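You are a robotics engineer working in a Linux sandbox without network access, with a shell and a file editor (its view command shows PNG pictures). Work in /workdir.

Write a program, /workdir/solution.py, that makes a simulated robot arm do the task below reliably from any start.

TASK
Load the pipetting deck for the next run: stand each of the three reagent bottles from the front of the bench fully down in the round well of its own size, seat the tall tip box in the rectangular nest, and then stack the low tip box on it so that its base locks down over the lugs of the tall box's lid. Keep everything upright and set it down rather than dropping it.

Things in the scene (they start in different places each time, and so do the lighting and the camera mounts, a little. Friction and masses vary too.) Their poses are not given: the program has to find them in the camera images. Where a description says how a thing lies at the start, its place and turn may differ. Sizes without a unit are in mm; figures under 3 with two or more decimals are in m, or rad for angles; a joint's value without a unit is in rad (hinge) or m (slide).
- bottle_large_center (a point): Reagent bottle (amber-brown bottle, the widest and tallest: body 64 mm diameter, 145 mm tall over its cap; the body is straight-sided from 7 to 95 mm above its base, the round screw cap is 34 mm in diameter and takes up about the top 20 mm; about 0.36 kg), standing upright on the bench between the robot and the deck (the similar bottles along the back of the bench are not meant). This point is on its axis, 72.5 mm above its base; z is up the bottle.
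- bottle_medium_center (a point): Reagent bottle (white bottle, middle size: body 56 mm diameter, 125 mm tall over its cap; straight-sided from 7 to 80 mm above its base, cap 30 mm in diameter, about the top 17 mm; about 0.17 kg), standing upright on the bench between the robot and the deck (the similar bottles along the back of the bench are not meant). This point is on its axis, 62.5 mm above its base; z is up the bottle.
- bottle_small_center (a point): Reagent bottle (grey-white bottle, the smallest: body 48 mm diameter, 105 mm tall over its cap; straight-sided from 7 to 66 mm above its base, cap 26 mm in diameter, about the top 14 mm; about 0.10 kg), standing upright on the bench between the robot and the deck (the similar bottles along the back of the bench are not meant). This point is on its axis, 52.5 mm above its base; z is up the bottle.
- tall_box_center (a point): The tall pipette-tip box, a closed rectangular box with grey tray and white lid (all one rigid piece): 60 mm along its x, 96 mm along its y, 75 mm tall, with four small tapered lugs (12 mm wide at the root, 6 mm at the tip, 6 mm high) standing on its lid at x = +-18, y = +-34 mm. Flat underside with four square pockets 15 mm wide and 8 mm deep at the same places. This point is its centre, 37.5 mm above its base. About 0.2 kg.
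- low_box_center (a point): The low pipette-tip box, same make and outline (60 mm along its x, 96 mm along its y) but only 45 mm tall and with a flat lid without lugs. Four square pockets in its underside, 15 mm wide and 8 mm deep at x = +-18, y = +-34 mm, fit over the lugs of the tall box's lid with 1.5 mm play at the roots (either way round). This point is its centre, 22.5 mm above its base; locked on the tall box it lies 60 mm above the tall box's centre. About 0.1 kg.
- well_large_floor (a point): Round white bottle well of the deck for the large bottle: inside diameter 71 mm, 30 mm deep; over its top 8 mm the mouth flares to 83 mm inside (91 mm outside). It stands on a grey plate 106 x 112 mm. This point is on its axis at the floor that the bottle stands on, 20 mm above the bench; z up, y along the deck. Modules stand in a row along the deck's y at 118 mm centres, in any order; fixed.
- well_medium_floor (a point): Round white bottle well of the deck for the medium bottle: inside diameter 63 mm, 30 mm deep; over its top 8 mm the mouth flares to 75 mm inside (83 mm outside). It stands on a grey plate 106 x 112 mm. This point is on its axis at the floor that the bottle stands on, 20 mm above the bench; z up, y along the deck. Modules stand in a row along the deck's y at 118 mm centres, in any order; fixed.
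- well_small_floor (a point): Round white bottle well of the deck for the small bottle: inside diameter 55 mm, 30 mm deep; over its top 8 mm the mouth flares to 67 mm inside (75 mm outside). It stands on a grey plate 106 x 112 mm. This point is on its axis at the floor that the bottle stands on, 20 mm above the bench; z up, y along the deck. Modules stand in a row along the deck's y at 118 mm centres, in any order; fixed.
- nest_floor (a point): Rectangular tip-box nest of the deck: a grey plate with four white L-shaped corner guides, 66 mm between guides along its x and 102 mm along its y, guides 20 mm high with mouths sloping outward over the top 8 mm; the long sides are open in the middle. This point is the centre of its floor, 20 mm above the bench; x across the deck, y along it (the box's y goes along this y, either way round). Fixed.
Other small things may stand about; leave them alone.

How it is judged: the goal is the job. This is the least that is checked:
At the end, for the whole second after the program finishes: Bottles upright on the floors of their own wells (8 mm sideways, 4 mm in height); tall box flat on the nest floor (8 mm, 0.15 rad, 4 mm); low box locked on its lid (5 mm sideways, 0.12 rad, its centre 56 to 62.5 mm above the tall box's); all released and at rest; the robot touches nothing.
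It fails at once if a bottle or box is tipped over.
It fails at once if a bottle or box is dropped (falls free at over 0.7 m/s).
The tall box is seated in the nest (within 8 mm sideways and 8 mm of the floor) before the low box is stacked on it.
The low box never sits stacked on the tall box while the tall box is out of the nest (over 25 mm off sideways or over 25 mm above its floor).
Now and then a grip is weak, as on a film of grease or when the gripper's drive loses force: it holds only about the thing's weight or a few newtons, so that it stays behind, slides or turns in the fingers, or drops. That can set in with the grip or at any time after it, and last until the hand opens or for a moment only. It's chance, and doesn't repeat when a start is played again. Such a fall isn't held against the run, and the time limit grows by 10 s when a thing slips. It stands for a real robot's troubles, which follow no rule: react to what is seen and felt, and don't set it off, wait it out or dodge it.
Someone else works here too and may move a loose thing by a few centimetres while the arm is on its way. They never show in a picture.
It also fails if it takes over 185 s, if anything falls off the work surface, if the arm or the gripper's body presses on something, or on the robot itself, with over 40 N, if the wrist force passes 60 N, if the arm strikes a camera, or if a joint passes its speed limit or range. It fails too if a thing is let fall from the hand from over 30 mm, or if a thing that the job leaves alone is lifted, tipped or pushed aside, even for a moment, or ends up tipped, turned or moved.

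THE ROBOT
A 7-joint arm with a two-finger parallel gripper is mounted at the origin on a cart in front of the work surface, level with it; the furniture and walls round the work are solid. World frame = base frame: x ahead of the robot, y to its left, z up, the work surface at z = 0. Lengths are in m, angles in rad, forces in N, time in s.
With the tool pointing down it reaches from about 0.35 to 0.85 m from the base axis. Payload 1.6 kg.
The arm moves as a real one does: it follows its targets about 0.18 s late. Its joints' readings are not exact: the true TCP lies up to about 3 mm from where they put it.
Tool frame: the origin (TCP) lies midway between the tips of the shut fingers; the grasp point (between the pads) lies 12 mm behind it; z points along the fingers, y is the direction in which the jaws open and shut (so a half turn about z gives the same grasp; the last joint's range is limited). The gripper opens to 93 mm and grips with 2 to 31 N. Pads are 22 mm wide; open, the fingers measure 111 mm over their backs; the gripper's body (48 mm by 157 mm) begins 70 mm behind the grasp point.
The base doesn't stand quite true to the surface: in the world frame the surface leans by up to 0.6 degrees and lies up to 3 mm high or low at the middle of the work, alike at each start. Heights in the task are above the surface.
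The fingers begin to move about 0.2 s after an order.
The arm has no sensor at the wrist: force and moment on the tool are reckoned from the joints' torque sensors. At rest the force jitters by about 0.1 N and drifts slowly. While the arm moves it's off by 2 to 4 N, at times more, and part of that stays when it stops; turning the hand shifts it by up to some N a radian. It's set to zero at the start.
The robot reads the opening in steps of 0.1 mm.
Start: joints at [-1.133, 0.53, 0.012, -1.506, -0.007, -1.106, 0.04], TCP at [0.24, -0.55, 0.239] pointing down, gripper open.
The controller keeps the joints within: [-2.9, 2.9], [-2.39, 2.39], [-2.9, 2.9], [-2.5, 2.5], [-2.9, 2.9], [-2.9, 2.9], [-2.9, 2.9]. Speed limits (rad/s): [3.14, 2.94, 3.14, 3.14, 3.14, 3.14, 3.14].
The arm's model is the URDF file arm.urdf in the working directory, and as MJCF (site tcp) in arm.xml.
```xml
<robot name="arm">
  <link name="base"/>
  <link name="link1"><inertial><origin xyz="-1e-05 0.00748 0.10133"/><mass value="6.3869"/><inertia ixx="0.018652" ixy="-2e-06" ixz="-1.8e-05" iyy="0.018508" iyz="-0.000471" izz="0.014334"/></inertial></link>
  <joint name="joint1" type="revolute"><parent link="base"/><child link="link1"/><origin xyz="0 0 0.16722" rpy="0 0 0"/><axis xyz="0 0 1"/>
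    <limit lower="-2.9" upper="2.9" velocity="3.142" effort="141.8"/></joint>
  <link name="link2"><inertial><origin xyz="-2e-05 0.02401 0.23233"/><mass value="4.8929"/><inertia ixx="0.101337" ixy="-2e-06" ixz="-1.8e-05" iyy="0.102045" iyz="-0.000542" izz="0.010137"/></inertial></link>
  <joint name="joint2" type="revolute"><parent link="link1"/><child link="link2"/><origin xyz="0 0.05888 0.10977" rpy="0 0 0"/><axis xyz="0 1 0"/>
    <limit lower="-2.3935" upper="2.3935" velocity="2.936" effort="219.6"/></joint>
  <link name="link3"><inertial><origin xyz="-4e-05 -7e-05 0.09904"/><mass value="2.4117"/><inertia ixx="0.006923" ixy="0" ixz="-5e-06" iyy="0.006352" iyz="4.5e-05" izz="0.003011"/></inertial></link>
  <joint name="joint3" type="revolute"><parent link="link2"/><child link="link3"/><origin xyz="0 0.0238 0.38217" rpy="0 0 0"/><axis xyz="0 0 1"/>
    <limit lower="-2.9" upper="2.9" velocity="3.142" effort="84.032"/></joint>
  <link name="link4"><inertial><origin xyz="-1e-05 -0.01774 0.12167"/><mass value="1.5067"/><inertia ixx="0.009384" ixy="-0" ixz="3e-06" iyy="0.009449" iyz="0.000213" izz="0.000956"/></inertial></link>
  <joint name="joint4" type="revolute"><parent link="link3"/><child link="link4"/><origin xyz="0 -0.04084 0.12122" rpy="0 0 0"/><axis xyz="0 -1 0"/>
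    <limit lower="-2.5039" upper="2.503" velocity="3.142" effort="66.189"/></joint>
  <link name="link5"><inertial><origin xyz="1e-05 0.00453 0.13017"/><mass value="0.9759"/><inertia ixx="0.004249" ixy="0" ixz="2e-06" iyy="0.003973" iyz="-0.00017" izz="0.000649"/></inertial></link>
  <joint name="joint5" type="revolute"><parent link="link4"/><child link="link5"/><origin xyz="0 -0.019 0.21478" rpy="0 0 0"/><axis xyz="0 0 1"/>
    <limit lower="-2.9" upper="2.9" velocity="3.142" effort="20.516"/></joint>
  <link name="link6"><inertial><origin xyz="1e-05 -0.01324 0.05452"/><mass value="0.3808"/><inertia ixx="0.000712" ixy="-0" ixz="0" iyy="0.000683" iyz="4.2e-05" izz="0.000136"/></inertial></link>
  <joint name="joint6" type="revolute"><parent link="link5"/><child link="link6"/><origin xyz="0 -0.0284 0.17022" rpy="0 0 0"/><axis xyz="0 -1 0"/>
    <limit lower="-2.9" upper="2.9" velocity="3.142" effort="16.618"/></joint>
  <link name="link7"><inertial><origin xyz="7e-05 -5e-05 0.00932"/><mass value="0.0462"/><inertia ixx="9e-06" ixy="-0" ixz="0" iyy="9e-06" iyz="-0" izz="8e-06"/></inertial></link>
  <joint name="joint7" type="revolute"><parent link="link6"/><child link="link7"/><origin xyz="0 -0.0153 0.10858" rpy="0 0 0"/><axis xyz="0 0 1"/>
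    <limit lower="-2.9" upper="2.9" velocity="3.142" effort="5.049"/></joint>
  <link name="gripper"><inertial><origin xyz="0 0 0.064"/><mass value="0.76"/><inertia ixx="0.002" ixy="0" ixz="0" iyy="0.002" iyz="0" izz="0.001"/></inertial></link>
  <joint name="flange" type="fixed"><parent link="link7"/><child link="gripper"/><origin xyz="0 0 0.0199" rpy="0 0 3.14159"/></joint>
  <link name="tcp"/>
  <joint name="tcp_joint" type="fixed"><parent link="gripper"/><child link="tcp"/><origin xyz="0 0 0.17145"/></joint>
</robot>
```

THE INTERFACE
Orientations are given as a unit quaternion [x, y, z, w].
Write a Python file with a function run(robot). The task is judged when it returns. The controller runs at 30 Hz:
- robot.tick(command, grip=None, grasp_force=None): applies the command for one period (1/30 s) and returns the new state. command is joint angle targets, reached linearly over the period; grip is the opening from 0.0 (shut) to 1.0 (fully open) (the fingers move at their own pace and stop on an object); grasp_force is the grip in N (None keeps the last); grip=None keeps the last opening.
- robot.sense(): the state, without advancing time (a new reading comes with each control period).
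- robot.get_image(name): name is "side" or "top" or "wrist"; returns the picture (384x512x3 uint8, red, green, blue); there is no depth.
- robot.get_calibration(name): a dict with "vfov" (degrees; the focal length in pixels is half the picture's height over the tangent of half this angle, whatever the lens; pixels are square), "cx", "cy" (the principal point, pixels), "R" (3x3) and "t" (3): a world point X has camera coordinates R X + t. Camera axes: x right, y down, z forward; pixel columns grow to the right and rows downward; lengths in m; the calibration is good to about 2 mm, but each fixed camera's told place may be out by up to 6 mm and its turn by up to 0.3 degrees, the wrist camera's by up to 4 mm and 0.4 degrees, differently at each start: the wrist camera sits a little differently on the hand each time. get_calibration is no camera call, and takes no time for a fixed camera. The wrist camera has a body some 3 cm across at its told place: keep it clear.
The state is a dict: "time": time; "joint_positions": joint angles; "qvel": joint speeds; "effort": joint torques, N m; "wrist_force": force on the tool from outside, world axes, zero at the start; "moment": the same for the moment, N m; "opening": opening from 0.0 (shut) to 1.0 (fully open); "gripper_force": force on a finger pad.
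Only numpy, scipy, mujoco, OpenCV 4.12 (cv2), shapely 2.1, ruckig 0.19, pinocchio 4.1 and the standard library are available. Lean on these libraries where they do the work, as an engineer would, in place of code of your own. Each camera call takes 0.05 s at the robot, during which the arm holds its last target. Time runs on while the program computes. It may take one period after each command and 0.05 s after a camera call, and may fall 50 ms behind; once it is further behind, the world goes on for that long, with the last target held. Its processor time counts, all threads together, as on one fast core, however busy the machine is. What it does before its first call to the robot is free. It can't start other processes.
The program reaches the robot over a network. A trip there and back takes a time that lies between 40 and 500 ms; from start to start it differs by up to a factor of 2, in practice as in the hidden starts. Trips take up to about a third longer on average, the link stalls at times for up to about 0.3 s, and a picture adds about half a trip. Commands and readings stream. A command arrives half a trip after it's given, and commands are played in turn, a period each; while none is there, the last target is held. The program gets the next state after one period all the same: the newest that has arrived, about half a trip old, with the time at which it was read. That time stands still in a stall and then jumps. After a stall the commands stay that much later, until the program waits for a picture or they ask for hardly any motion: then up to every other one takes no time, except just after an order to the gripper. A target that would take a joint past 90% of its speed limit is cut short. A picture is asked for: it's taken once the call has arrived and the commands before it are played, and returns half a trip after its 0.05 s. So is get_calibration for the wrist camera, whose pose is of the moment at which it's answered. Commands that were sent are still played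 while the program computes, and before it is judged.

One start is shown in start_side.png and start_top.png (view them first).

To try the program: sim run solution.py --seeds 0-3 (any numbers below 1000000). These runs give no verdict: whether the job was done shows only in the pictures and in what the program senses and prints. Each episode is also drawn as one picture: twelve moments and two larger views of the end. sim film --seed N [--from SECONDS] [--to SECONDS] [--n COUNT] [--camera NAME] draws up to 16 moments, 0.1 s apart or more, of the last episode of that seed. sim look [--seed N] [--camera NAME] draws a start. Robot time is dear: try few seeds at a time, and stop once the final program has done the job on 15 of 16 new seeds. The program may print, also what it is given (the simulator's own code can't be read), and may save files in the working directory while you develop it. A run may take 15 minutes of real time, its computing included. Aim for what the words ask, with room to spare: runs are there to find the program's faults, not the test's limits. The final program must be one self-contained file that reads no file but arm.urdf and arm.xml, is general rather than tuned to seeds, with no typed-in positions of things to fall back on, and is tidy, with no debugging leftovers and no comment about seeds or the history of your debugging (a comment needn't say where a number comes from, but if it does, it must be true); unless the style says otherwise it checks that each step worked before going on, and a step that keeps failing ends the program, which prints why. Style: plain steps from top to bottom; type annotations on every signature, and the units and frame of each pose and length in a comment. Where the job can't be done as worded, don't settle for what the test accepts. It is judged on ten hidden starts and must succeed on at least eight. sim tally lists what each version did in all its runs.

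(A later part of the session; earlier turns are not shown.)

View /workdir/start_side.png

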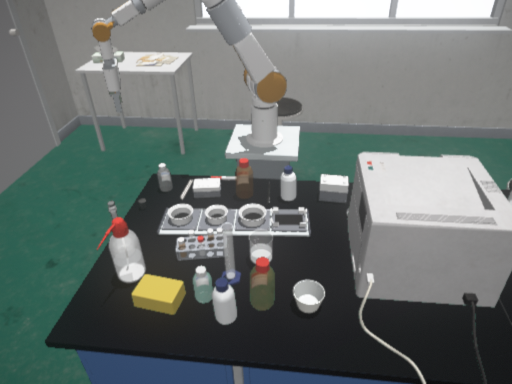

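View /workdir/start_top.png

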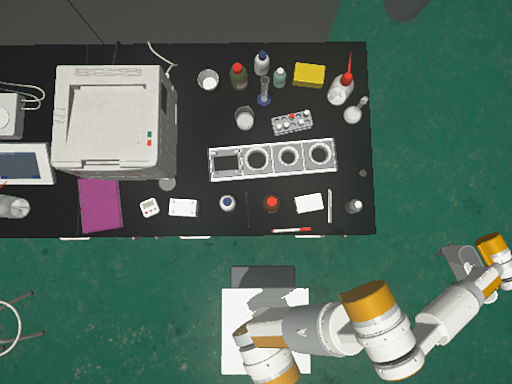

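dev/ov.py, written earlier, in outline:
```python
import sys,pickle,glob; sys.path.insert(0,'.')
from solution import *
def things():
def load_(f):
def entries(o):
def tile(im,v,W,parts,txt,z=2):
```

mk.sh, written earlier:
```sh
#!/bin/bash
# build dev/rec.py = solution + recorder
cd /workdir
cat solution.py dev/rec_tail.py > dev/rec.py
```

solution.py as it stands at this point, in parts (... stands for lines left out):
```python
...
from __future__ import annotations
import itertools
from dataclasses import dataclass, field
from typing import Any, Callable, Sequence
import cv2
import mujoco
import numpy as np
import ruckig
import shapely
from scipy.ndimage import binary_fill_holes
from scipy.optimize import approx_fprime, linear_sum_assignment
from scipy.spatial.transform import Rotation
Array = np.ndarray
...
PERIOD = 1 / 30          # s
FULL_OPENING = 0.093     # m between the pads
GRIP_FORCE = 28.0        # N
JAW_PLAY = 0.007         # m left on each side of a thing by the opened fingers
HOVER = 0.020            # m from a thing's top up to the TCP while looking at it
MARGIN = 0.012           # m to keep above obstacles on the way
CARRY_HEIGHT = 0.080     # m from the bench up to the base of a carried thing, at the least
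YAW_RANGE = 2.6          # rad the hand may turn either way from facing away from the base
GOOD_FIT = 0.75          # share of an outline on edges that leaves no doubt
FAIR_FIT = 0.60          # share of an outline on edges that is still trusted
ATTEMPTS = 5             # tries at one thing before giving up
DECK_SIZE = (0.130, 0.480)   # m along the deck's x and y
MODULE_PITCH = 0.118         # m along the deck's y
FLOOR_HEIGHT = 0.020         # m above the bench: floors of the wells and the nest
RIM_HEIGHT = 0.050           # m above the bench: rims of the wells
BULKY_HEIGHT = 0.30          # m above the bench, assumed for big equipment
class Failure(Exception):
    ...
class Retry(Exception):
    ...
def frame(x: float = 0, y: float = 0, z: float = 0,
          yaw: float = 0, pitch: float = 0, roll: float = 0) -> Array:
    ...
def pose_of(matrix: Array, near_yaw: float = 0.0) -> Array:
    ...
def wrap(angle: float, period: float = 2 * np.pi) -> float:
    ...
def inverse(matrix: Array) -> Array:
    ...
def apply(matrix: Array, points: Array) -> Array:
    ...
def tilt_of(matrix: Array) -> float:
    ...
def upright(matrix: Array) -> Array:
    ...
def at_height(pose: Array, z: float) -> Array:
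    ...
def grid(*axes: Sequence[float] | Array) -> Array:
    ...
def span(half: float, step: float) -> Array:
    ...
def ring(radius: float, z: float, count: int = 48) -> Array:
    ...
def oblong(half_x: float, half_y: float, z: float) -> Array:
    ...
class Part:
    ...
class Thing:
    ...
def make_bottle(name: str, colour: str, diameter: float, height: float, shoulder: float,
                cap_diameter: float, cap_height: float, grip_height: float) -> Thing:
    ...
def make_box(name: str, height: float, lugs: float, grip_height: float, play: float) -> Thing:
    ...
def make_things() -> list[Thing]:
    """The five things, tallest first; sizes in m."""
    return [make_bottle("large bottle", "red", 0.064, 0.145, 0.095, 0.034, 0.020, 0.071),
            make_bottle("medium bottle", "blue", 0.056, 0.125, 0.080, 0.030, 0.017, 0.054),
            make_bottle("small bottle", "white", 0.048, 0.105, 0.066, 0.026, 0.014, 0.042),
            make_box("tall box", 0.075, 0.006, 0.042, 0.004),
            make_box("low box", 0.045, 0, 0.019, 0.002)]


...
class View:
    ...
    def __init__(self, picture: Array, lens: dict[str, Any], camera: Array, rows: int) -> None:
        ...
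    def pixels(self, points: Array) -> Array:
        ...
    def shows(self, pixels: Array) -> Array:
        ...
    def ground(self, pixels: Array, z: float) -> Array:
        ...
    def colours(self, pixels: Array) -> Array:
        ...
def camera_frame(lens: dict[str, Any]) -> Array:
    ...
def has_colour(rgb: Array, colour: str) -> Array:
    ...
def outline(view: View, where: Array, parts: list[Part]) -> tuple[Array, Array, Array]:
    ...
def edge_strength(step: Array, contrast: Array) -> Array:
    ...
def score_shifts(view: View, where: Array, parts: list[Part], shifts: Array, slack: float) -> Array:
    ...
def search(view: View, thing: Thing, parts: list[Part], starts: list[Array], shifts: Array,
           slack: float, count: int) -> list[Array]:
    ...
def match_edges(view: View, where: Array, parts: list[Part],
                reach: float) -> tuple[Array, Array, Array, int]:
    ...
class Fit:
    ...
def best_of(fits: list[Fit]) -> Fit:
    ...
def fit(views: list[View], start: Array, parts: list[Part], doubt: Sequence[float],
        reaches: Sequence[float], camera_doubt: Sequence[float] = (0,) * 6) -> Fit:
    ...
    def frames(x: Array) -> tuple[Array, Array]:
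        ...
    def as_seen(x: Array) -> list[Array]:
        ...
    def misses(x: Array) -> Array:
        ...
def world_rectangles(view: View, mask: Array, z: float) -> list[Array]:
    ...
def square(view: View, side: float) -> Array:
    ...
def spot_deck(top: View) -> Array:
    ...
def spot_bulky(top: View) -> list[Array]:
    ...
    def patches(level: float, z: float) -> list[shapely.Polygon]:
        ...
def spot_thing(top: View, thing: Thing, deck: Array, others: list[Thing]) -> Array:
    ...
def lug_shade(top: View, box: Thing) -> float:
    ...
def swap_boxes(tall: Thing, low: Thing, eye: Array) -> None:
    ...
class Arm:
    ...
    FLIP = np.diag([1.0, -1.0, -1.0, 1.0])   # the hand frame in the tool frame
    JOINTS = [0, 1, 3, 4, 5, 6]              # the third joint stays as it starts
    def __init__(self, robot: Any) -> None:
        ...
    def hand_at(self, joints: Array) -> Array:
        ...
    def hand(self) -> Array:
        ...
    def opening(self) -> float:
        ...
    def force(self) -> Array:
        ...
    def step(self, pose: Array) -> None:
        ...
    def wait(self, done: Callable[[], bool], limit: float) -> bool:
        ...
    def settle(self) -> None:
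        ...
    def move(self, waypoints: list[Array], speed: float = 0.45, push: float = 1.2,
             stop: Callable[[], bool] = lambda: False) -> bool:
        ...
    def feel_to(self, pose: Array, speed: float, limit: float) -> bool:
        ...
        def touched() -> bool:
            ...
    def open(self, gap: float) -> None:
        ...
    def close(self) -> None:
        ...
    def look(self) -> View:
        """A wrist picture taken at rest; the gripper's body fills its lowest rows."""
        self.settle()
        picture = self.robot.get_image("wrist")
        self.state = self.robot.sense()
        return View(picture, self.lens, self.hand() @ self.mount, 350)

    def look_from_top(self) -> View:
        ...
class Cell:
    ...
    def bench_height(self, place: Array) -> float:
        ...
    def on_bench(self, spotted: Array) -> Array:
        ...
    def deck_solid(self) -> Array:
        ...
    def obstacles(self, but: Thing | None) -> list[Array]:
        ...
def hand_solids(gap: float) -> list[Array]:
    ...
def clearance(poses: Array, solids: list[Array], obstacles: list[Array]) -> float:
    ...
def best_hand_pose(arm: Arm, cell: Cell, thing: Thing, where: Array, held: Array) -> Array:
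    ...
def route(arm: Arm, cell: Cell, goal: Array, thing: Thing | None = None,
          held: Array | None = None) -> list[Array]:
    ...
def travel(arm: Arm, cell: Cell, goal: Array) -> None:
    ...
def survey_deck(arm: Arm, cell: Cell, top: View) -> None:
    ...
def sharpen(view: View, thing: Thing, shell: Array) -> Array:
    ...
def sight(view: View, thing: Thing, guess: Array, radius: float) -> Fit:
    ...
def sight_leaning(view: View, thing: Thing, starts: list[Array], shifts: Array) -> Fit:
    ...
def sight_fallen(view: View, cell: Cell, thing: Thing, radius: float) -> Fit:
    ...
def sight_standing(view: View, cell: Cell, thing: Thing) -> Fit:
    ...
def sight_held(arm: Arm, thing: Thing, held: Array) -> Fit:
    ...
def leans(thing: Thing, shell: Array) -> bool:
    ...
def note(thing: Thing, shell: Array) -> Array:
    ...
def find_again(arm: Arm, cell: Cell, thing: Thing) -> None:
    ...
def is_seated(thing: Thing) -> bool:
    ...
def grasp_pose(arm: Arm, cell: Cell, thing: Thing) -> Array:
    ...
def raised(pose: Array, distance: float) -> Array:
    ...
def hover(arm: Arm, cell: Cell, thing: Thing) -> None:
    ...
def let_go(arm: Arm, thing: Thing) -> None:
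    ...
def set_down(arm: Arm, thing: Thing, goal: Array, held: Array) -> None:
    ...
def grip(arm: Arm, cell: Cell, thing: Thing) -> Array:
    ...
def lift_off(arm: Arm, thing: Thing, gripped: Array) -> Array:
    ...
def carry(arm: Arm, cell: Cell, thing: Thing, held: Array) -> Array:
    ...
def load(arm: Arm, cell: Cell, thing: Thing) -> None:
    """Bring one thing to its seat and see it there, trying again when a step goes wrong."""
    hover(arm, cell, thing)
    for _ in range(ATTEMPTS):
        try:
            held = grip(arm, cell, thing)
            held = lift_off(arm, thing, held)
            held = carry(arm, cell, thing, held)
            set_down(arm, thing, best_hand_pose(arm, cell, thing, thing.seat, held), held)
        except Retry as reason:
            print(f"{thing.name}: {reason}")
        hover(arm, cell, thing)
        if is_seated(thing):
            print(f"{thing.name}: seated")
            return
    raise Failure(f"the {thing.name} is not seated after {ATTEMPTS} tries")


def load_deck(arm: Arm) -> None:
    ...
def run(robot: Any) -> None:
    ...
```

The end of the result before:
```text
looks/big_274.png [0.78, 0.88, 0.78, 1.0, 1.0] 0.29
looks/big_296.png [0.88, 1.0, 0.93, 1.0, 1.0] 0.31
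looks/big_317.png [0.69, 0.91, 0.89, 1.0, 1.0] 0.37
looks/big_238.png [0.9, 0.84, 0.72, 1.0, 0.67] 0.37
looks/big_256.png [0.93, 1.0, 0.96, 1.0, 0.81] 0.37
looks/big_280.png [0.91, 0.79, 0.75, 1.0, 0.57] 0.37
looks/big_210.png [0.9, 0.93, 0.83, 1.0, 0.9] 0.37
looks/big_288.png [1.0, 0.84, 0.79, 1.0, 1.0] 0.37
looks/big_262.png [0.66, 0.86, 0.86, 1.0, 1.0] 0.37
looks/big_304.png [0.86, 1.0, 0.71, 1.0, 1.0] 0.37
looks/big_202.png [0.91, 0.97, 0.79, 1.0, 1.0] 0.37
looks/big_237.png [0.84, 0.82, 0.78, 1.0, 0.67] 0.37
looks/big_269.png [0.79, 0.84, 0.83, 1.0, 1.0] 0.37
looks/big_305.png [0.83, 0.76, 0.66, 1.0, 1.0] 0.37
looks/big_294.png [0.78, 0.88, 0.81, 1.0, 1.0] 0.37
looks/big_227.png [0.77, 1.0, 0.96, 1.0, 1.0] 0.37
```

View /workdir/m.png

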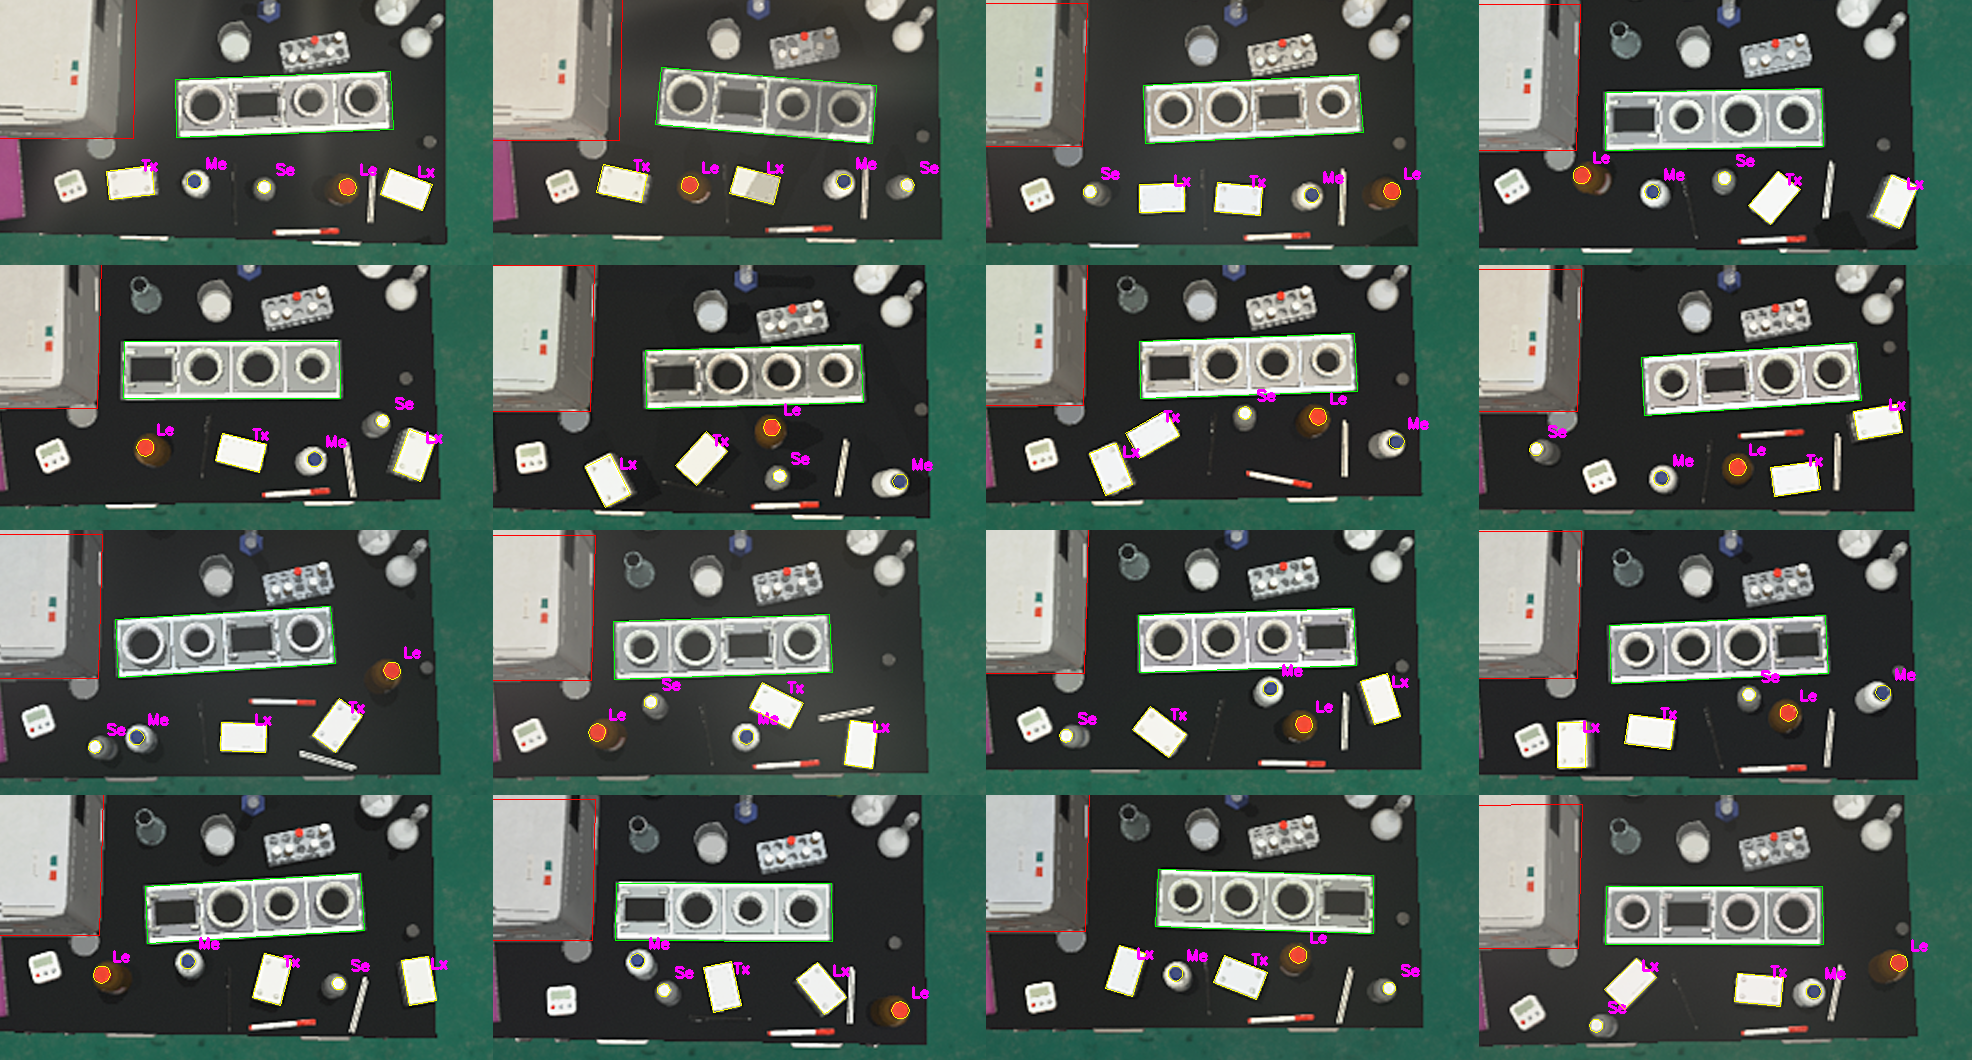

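```bash
cd /workdir; python - <<'E'
s=open('solution.py').read()
s=s.replace('''            print(f"{thing.name}: seated")
''','''            offset = (thing.frame - thing.seat)[:3, 3] * 1000   # mm
            print(f"{thing.name}: seated, {np.hypot(*offset[:2]):.1f} mm off centre, {offset[2]:+.1f} mm in height")
''')
open('solution.py','w').write(s)
E
dev/mk.sh; for s in 141 304 296 210; do sim run dev/rec.py --seeds $s > out_$s.txt & done; wait; cat out_{141,304,296,210}.txt | grep -v " hover "
```

```text
seed 141: ran (100.37 s, 3.88 s of it while the program computed)
  peaks (forces smoothed over 0.04 s; joint_speed as a share of its limit): {'wrist_N': 17.13, 'joint_speed': 0.56}; upsets: ['bottle_large was moved 33 mm at 11.2 s']
  printed:
    data/r_1799225683534.pkl
    10.2 deck 641.8 44.9 4.2 | -0.058 0.003 0.004 top [0.0041 0.0031 0.    ]
    12.1   large bottle s=0.96 24.4 -20.5 -0.9 | 0.000 0.000 0.000 t=0.013
    large bottle: seated, 2.2 mm off centre, -0.8 mm in height
    39.5   held medium bottle s=0.96 -1.5 -0.9 -0.5 | 0.001 0.022 -0.012 op 55.0 gf 17
    45.5   feel v=0.007 free=True dz=0.1
    medium bottle: seated, 0.8 mm off centre, -1.7 mm in height
    small bottle: seated, 0.4 mm off centre, -0.5 mm in height
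    tall box: seated, 0.9 mm off centre, +0.1 mm in height
    low box: seated, 0.3 mm off centre, -0.4 mm in height
    The deck is loaded.
seed 141 drawn, picture: /workdir/pics/film_31_141.png
1 run
seed 304: ran (95.62 s, 4.03 s of it while the program computed)
  peaks (forces smoothed over 0.04 s; joint_speed as a share of its limit): {'wrist_N': 11.9, 'joint_speed': 0.67}
  printed:
    data/r_1799225682238.pkl
    10.4 deck 626.7 36.5 -0.2 | 0.037 0.003 0.004 top [ 0.0008 -0.0084 -0.    ]
    large bottle: seated, 0.5 mm off centre, -0.4 mm in height
    medium bottle: seated, 0.3 mm off centre, -0.4 mm in height
    49.6   held small bottle s=0.72 -0.0 -0.4 -0.2 | -0.000 0.002 0.001 op 46.8 gf 28
    54.4   held small bottle s=0.72 0.2 0.1 -0.3 | -0.000 -0.002 -0.001 op 46.8 gf 28
    small bottle: seated, 0.9 mm off centre, +0.0 mm in height
    tall box: seated, 0.6 mm off centre, -0.3 mm in height
    low box: seated, 0.2 mm off centre, -0.4 mm in height
    The deck is loaded.
seed 304 drawn, picture: /workdir/pics/film_29_304.png
1 run
seed 296: ran (96.39 s, 4.08 s of it while the program computed)
  peaks (forces smoothed over 0.04 s; joint_speed as a share of its limit): {'wrist_N': 18.94, 'joint_speed': 0.48}; upsets: ['bottle_large was moved 16 mm at 11.5 s']
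  printed:
    data/r_1799225682242.pkl
    10.5 deck 639.1 -26.7 2.0 | -0.069 0.002 0.004 top [-0.0038 -0.0023 -0.    ]
    12.6   large bottle s=1.00 1.1 -15.2 -1.8 | 0.000 0.000 0.000 t=0.010
    large bottle: seated, 0.8 mm off centre, -0.8 mm in height
    medium bottle: seated, 0.2 mm off centre, -0.9 mm in height
    61.6   fallen s=0.73 635.7 -85.2 22.1 | 0.000 0.001 -0.007
    61.6   small bottle s=0.72 0.5 0.6 0.8 | 0.000 0.000 0.000 t=0.007
    small bottle: seated, 0.8 mm off centre, -0.2 mm in height
    tall box: seated, 0.2 mm off centre, -0.3 mm in height
    low box: seated, 0.0 mm off centre, -0.1 mm in height
    The deck is loaded.
seed 296 drawn, picture: /workdir/pics/film_28_296.png
1 run
seed 210: ran (97.04 s, 3.79 s of it while the program computed)
  peaks (forces smoothed over 0.04 s; joint_speed as a share of its limit): {'wrist_N': 12.48, 'joint_speed': 0.52}; upsets: ['bottle_large was moved 23 mm at 6.2 s']
  printed:
    data/r_1799225683872.pkl
    10.0 deck 639.1 -35.2 0.7 | 0.027 0.001 0.005 top [0.0001 0.0096 0.    ]
    11.9   large bottle s=0.99 -19.4 -12.9 -1.8 | 0.000 0.000 0.000 t=0.009
    large bottle: seated, 0.6 mm off centre, -1.3 mm in height
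    medium bottle: seated, 0.8 mm off centre, -0.8 mm in height
    small bottle: seated, 0.5 mm off centre, -0.5 mm in height
    tall box: seated, 0.3 mm off centre, +0.5 mm in height
    low box: seated, 0.5 mm off centre, +0.2 mm in height
    The deck is loaded.
seed 210 drawn, picture: /workdir/pics/film_30_210.png
1 run
```

```bash
cd /workdir; python - <<'E'
import sys; sys.path.insert(0,'dev')
from ov import *
o=load_(glob.glob('data/r_*682238.pkl')[0]); I=[x for x in o['images'] if x[0]=='wrist' and x[2]['time']>60]
T=[]
for _,im,s in I[:12]:
    t=im[...,::-1].copy(); cv2.putText(t,f"{s['time']:.1f}",(5,20),0,.6,(0,255,255),2); T.append(t)
sheet(T,4)
E
```

View /workdir/m.png

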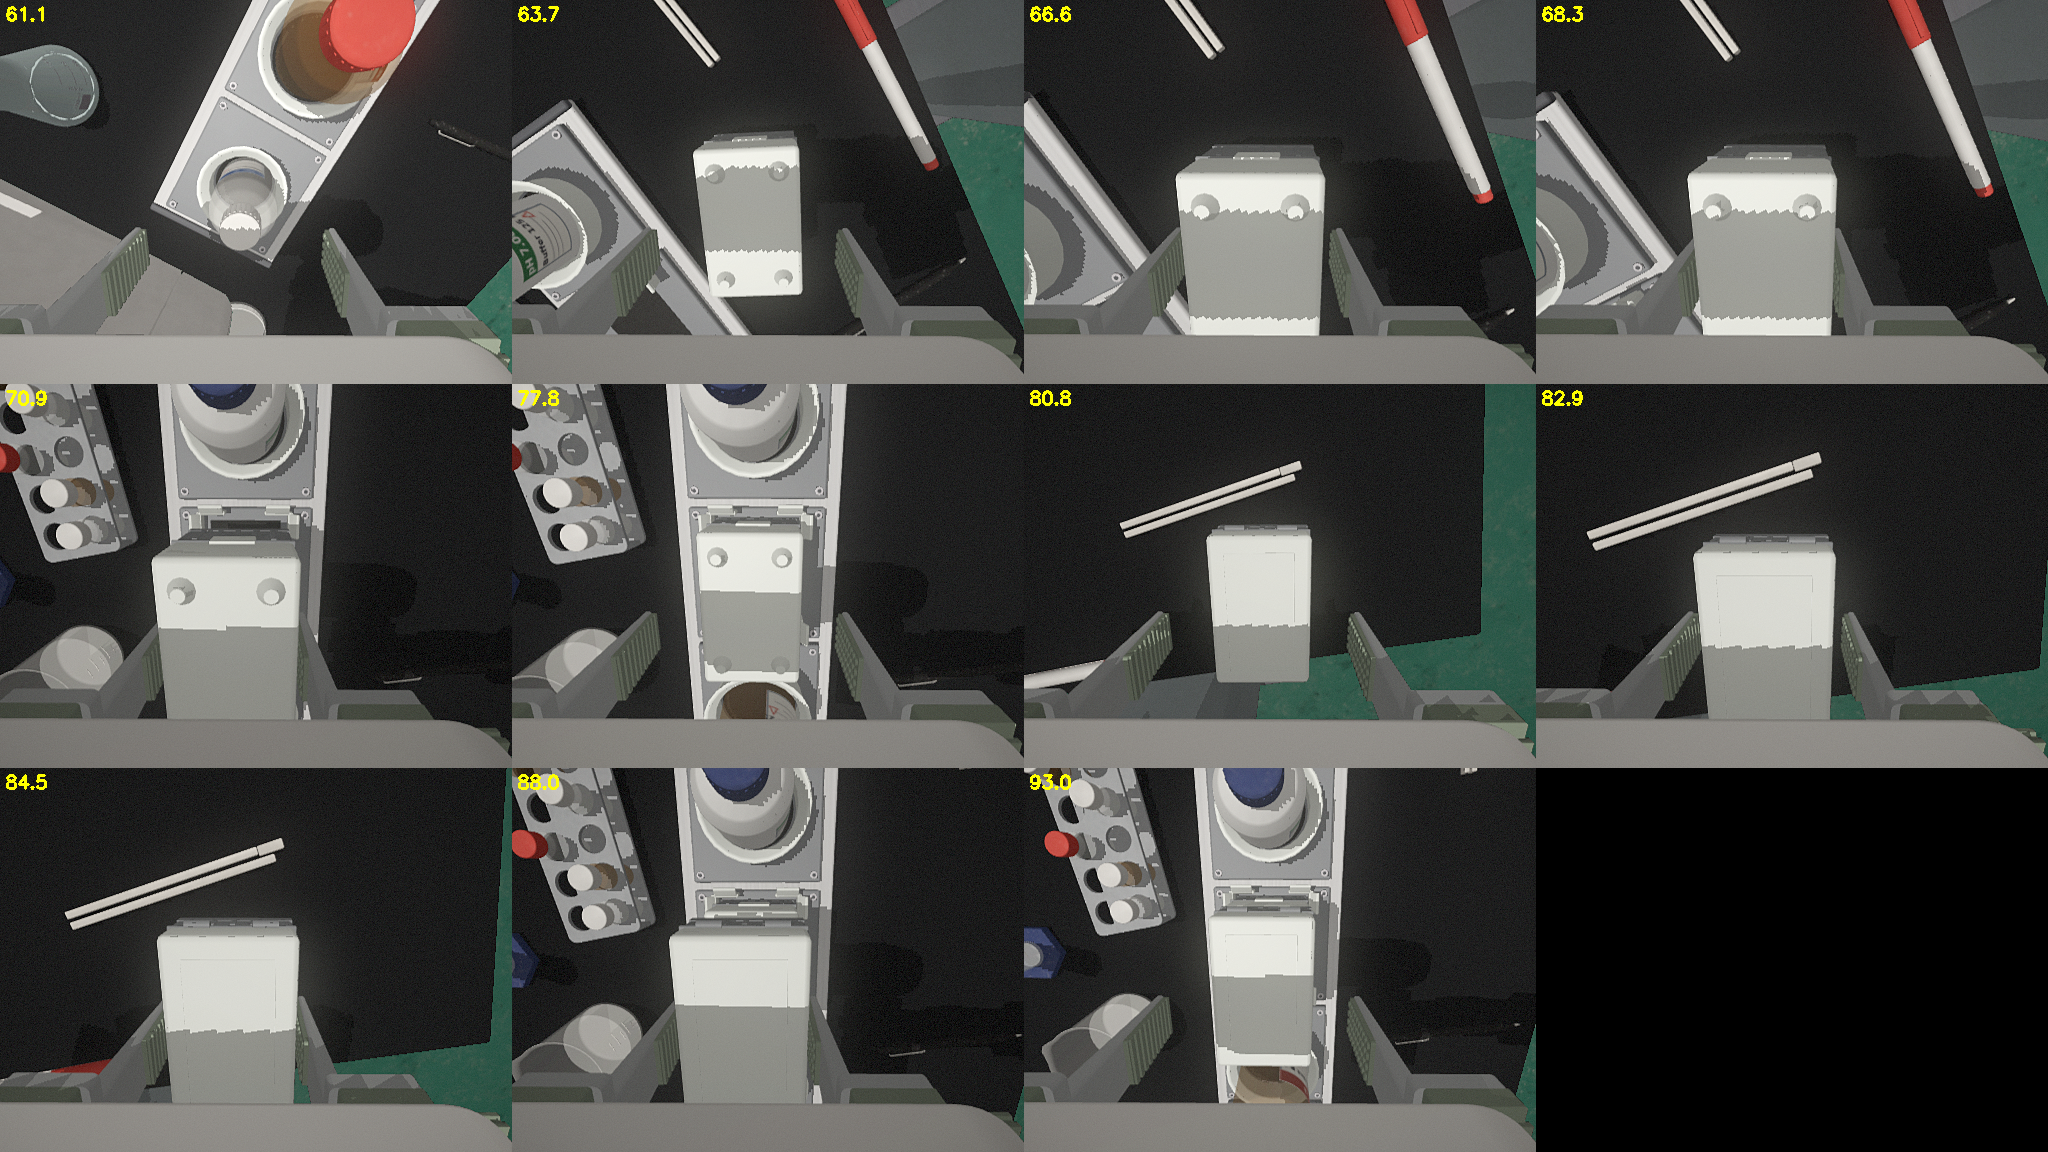

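```bash
cd /workdir; python - <<'E'
import sys; sys.path.insert(0,'dev')
from ov import *
m=mujoco.MjModel.from_xml_path('arm.xml'); d=mujoco.MjData(m)
C=[]
for f in sorted(glob.glob('data/r_*'))[1:]:
    o=load_(f)
    if not o['log']: continue
    tv=View(o['images'][0][1],o['cal']['top'],camera_frame(o['cal']['top']),384)
    r,g,b=np.moveaxis(o['images'][0][1].astype(int),-1,0)
    mask=((r>150)&(g>150)&(b>130)).astype(np.uint8); mask[:192]=0; mask[235:]=0; mask[:,200:]=0; mask[:,125:130]=0; mask[:,:125]=0
    mask=cv2.morphologyEx(cv2.morphologyEx(mask,cv2.MORPH_CLOSE,np.ones((3,3))),cv2.MORPH_OPEN,np.ones((5,5)))
    n,_,st,c=cv2.connectedComponentsWithStats(mask)
    k=[i for i in range(1,n) if 180<st[i,4]<330]
    if not k: continue
    P=np.r_[tv.ground(c[k[0]][None],.015)[0],.015]
    for nm,im,s in o['images'][4:]:
        if nm!='wrist': continue
        d.qpos[:]=s['joint_positions']; mujoco.mj_kinematics(m,d); h=np.eye(4); h[:3,:3]=d.site_xmat[0].reshape(3,3); h[:3,3]=d.site_xpos[0]
        v=View(im,o['cal']['wrist'],h@Arm.FLIP@o['log'][0][5],350); u=v.pixels(P); e=v.camera[:3,3]-P
        if 60<u[0]<452 and 60<u[1]<215:
            u=u.astype(int); t=cv2.resize(im[u[1]-60:u[1]+60,u[0]-60:u[0]+60,::-1],None,fx=4,fy=4,interpolation=cv2.INTER_CUBIC)
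            w=(v.pixels(P)-v.pixels(P-[0,0,.02]))*4; cv2.line(t,(60,60),tuple((60+w).astype(int)),(0,255,0),2); C.append((np.hypot(*w),t))
C.sort(key=lambda x:-x[0]); print(len(C)); sheet([c[1] for c in C[:8]])
E
```

View /workdir/m.png

```text
11
```

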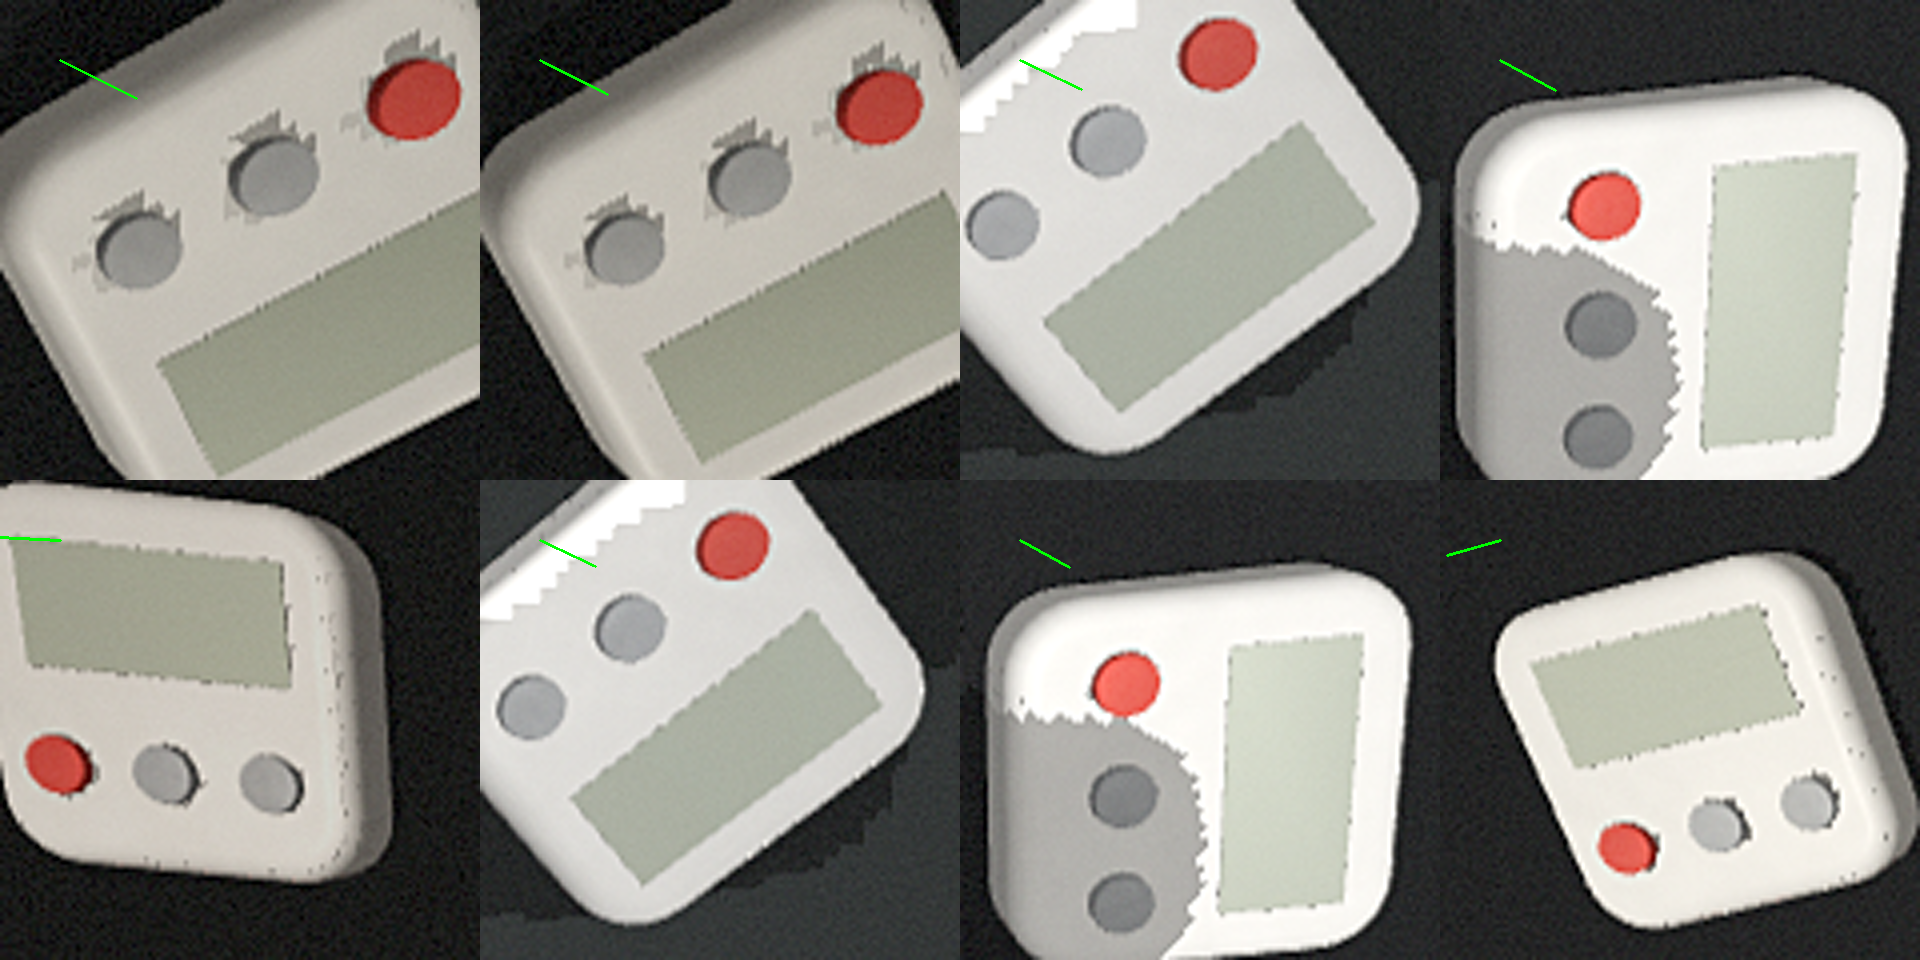

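```bash
cd /workdir; sed -i 's/make_box("low box", 0.045, 0, 0.019, 0.002)/make_box("low box", 0.045, 0, 0.023, 0.002)/; s/self.hand() @ self.mount, 350)/self.hand() @ self.mount, 338)/' solution.py; grep -n "print(" solution.py; awk 'length>118' solution.py; sed -n 1,165p solution.py | tail -120; sim run solution.py --seeds 1000-1007
```

```text
970:            print(f"{thing.name}: {reason}")
974:            print(f"{thing.name}: seated, {np.hypot(*offset[:2]):.1f} mm off centre, {offset[2]:+.1f} mm in height")
1008:        print("The deck is loaded.")
1010:        print(f"Stopped: {reason}.")
RIM_HEIGHT = 0.050           # m above the bench: rims of the wells
BULKY_HEIGHT = 0.30          # m above the bench, assumed for big equipment


class Failure(Exception):
    """A step keeps failing, so the program ends."""


class Retry(Exception):
    """A step went wrong; the hand is empty and the thing can be tried again."""


# ---------------------------------------------------------------- geometry

def frame(x: float = 0, y: float = 0, z: float = 0,
          yaw: float = 0, pitch: float = 0, roll: float = 0) -> Array:
    """The frame of a pose (m, rad)."""
    result = np.eye(4)
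    result[:3, :3] = Rotation.from_euler("ZYX", [yaw, pitch, roll]).as_matrix()
    result[:3, 3] = x, y, z
    return result


def pose_of(matrix: Array, near_yaw: float = 0.0) -> Array:
    """The pose of a frame, with its yaw within half a turn of near_yaw (rad)."""
    yaw, pitch, roll = Rotation.from_matrix(matrix[:3, :3]).as_euler("ZYX")
    return np.r_[matrix[:3, 3], near_yaw + wrap(yaw - near_yaw), pitch, roll]


def wrap(angle: float, period: float = 2 * np.pi) -> float:
    """The equivalent angle (rad) nearest to zero."""
    return (angle + period / 2) % period - period / 2


def inverse(matrix: Array) -> Array:
    """The parent's frame as seen from a frame."""
    return np.linalg.inv(matrix)


def apply(matrix: Array, points: Array) -> Array:
    """Points (m) given in a frame, expressed in that frame's parent."""
    return points @ matrix[:3, :3].T + matrix[:3, 3]


def tilt_of(matrix: Array) -> float:
    """The angle (rad) between a frame's z and its parent's."""
    return float(np.arccos(np.clip(matrix[2, 2], -1, 1)))


def upright(matrix: Array) -> Array:
    """The same frame without its tilt."""
    return frame(*pose_of(matrix)[:4])


def at_height(pose: Array, z: float) -> Array:
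    """The same pose at another height (m)."""
    return np.r_[pose[:2], z, pose[3:]]


def grid(*axes: Sequence[float] | Array) -> Array:
    """Every combination of the axes' values, one to a row."""
    return np.stack(np.meshgrid(*axes), -1).reshape(-1, len(axes))


def span(half: float, step: float) -> Array:
    """Values from -half to half through zero."""
    return step * np.arange(-round(half / step), round(half / step) + 1)


def ring(radius: float, z: float, count: int = 48) -> Array:
    """Points (m) of a level circle round the z axis."""
    angles = np.linspace(0, 2 * np.pi, count, endpoint=False)
    return np.c_[radius * np.cos(angles), radius * np.sin(angles), np.full(count, z)]


def oblong(half_x: float, half_y: float, z: float) -> Array:
    """Corners (m) of a level rectangle round the z axis."""
    return np.array([[half_x, half_y, z], [-half_x, half_y, z],
                     [-half_x, -half_y, z], [half_x, -half_y, z]])


# ---------------------------------------------------------------- the things

@dataclass(eq=False)
class Part:
    """A convex piece whose outline shows in a picture."""
    points: Array    # m, in its owner's frame
    contrast: int    # 1 brighter than its surroundings, -1 darker, 0 either


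@dataclass(eq=False)
class Thing:
    name: str
    colour: str              # of its cap or lid
    is_box: bool
    width: float             # m between the pads when gripped
    height: float            # m
    grip_height: float       # m from its base up to the TCP when gripped
    play: float              # m it can stand off centre when down in its seat
    parts: list[Part]        # cap or lid first, then the body
    solids: list[Array]      # top outlines (m, own frame) of the prisms that enclose it
    module: list[Part]       # its well or nest, in a frame on the bench under the module
    frame: Array = field(default_factory=lambda: np.eye(4))   # where it was last seen
    seat: Array = field(default_factory=lambda: np.eye(4))    # where it belongs
    skew: Array = field(default_factory=lambda: np.eye(4))    # its visible shell, in its own frame
    known: bool = False      # whether the wrist camera has confirmed what it is


def make_bottle(name: str, colour: str, diameter: float, height: float, shoulder: float,
                cap_diameter: float, cap_height: float, grip_height: float) -> Thing:
    """A bottle and its well; sizes in m, heights from the bottle's base."""
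    radius, cap = diameter / 2, cap_diameter / 2
    cap_profile = [(cap - 0.0005, height - 0.0007), (cap - 0.0005, height - cap_height - 0.0012)]
    body_profile = [(radius - 0.0037, 0.001), (radius - 0.0002, 0.006),
                    (radius - 0.0002, shoulder + 0.0045), (radius - 0.0035, shoulder + 0.013)]
    parts = [Part(np.vstack([ring(*circle) for circle in profile]), 0)
             for profile in (cap_profile, body_profile)]
    solids = [ring(radius, height - cap_height - 0.010, 16), ring(cap, height, 16)]
    well = Part(np.r_[ring(radius + 0.0128, RIM_HEIGHT), ring(radius + 0.0075, FLOOR_HEIGHT)], 1)
    return Thing(name, colour, False, diameter, height, grip_height, 0.0035, parts, solids, [well])
seed 1000: ran (98.77 s, 3.39 s of it while the program computed)
  peaks (forces smoothed over 0.04 s; joint_speed as a share of its limit): {'wrist_N': 11.15, 'joint_speed': 0.48}; upsets: ['bottle_large was moved 30 mm at 5.8 s']
  printed:
    large bottle: seated, 0.3 mm off centre, -1.4 mm in height
    medium bottle: seated, 1.5 mm off centre, -1.1 mm in height
    small bottle: seated, 0.6 mm off centre, -1.1 mm in height
    tall box: seated, 0.1 mm off centre, -0.4 mm in height
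    low box: seated, 0.3 mm off centre, -1.1 mm in height
    The deck is loaded.
seed 1001: ran (110.47 s, 3.87 s of it while the program computed)
  peaks (forces smoothed over 0.04 s; joint_speed as a share of its limit): {'wrist_N': 22.43, 'joint_speed': 0.65}; upsets: ['bottle_large was moved 31 mm at 5.9 s']
  printed:
    large bottle: seated, 0.5 mm off centre, -1.9 mm in height
    medium bottle: seated, 0.6 mm off centre, +0.3 mm in height
    small bottle: seated, 1.1 mm off centre, -1.4 mm in height
    tall box: seated, 0.5 mm off centre, -0.9 mm in height
    low box: the grip is weak
    low box: seated, 0.2 mm off centre, -0.3 mm in height
    The deck is loaded.
seed 1002: ran (99.55 s, 3.53 s of it while the program computed)
  peaks (forces smoothed over 0.04 s; joint_speed as a share of its limit): {'wrist_N': 11.0, 'joint_speed': 0.59}
  printed:
    large bottle: seated, 0.9 mm off centre, -1.8 mm in height
    medium bottle: seated, 1.3 mm off centre, -1.2 mm in height
    small bottle: seated, 0.6 mm off centre, -0.9 mm in height
    tall box: seated, 0.1 mm off centre, +0.0 mm in height
    low box: seated, 0.4 mm off centre, +0.2 mm in height
    The deck is loaded.
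seed 1003: ran (95.35 s, 3.67 s of it while the program computed)
  peaks (forces smoothed over 0.04 s; joint_speed as a share of its limit): {'wrist_N': 12.03, 'joint_speed': 0.48}; upsets: ['bottle_large was moved 34 mm at 2.8 s']
  printed:
    large bottle: seated, 0.5 mm off centre, -1.6 mm in height
    medium bottle: seated, 1.0 mm off centre, -1.0 mm in height
    small bottle: seated, 1.3 mm off centre, -2.0 mm in height
    tall box: seated, 0.2 mm off centre, -0.2 mm in height
    low box: seated, 0.5 mm off centre, -0.0 mm in height
    The deck is loaded.
seed 1004: ran (107.77 s, 3.94 s of it while the program computed)
  peaks (forces smoothed over 0.04 s; joint_speed as a share of its limit): {'wrist_N': 16.95, 'joint_speed': 0.63}; upsets: ['bottle_large was moved 32 mm at 5.9 s']
  printed:
    large bottle: seated, 0.2 mm off centre, -1.3 mm in height
    medium bottle: seated, 0.7 mm off centre, -0.2 mm in height
    small bottle: the fingers did not close firmly on it
    small bottle: seated, 0.5 mm off centre, -0.6 mm in height
    tall box: seated, 0.9 mm off centre, -0.8 mm in height
    low box: seated, 0.2 mm off centre, -0.2 mm in height
    The deck is loaded.
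seed 1005: ran (118.12 s, 7.88 s of it while the program computed)
  peaks (forces smoothed over 0.04 s; joint_speed as a share of its limit): {'wrist_N': 20.61, 'joint_speed': 0.66}
  printed:
    large bottle: seated, 0.7 mm off centre, -1.8 mm in height
    medium bottle: seated, 1.0 mm off centre, -1.6 mm in height
    small bottle: seated, 0.4 mm off centre, -0.0 mm in height
    tall box: it is not between the fingers
    tall box: seated, 2.2 mm off centre, +0.9 mm in height
    low box: seated, 0.4 mm off centre, +0.3 mm in height
    The deck is loaded.
seed 1006: ran (96.58 s, 3.86 s of it while the program computed)
  peaks (forces smoothed over 0.04 s; joint_speed as a share of its limit): {'wrist_N': 12.54, 'joint_speed': 0.62}; upsets: ['bottle_large was moved 27 mm at 11.1 s']
  printed:
    large bottle: seated, 0.5 mm off centre, -1.9 mm in height
    medium bottle: seated, 0.2 mm off centre, -0.6 mm in height
    small bottle: seated, 0.7 mm off centre, +0.5 mm in height
    tall box: seated, 0.0 mm off centre, -0.4 mm in height
    low box: seated, 0.2 mm off centre, +0.0 mm in height
    The deck is loaded.
seed 1007: ran (98.52 s, 3.98 s of it while the program computed)
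  peaks (forces smoothed over 0.04 s; joint_speed as a share of its limit): {'wrist_N': 12.25, 'joint_speed': 0.64}; upsets: ['bottle_large was moved 19 mm at 3.5 s']
  printed:
    large bottle: seated, 0.5 mm off centre, -2.0 mm in height
    medium bottle: seated, 0.8 mm off centre, -1.3 mm in height
    small bottle: seated, 0.4 mm off centre, -1.6 mm in height
    tall box: seated, 0.7 mm off centre, -0.7 mm in height
    low box: seated, 0.2 mm off centre, -0.7 mm in height
    The deck is loaded.
seed 1000 drawn, picture: /workdir/pics/film_39_1000.png
seed 1001 drawn, picture: /workdir/pics/film_39_1001.png
seed 1002 drawn, picture: /workdir/pics/film_39_1002.png
seed 1003 drawn, picture: /workdir/pics/film_39_1003.png
seed 1004 drawn, picture: /workdir/pics/film_39_1004.png
seed 1005 drawn, picture: /workdir/pics/film_39_1005.png
seed 1006 drawn, picture: /workdir/pics/film_39_1006.png
seed 1007 drawn, picture: /workdir/pics/film_39_1007.png
8 run
```

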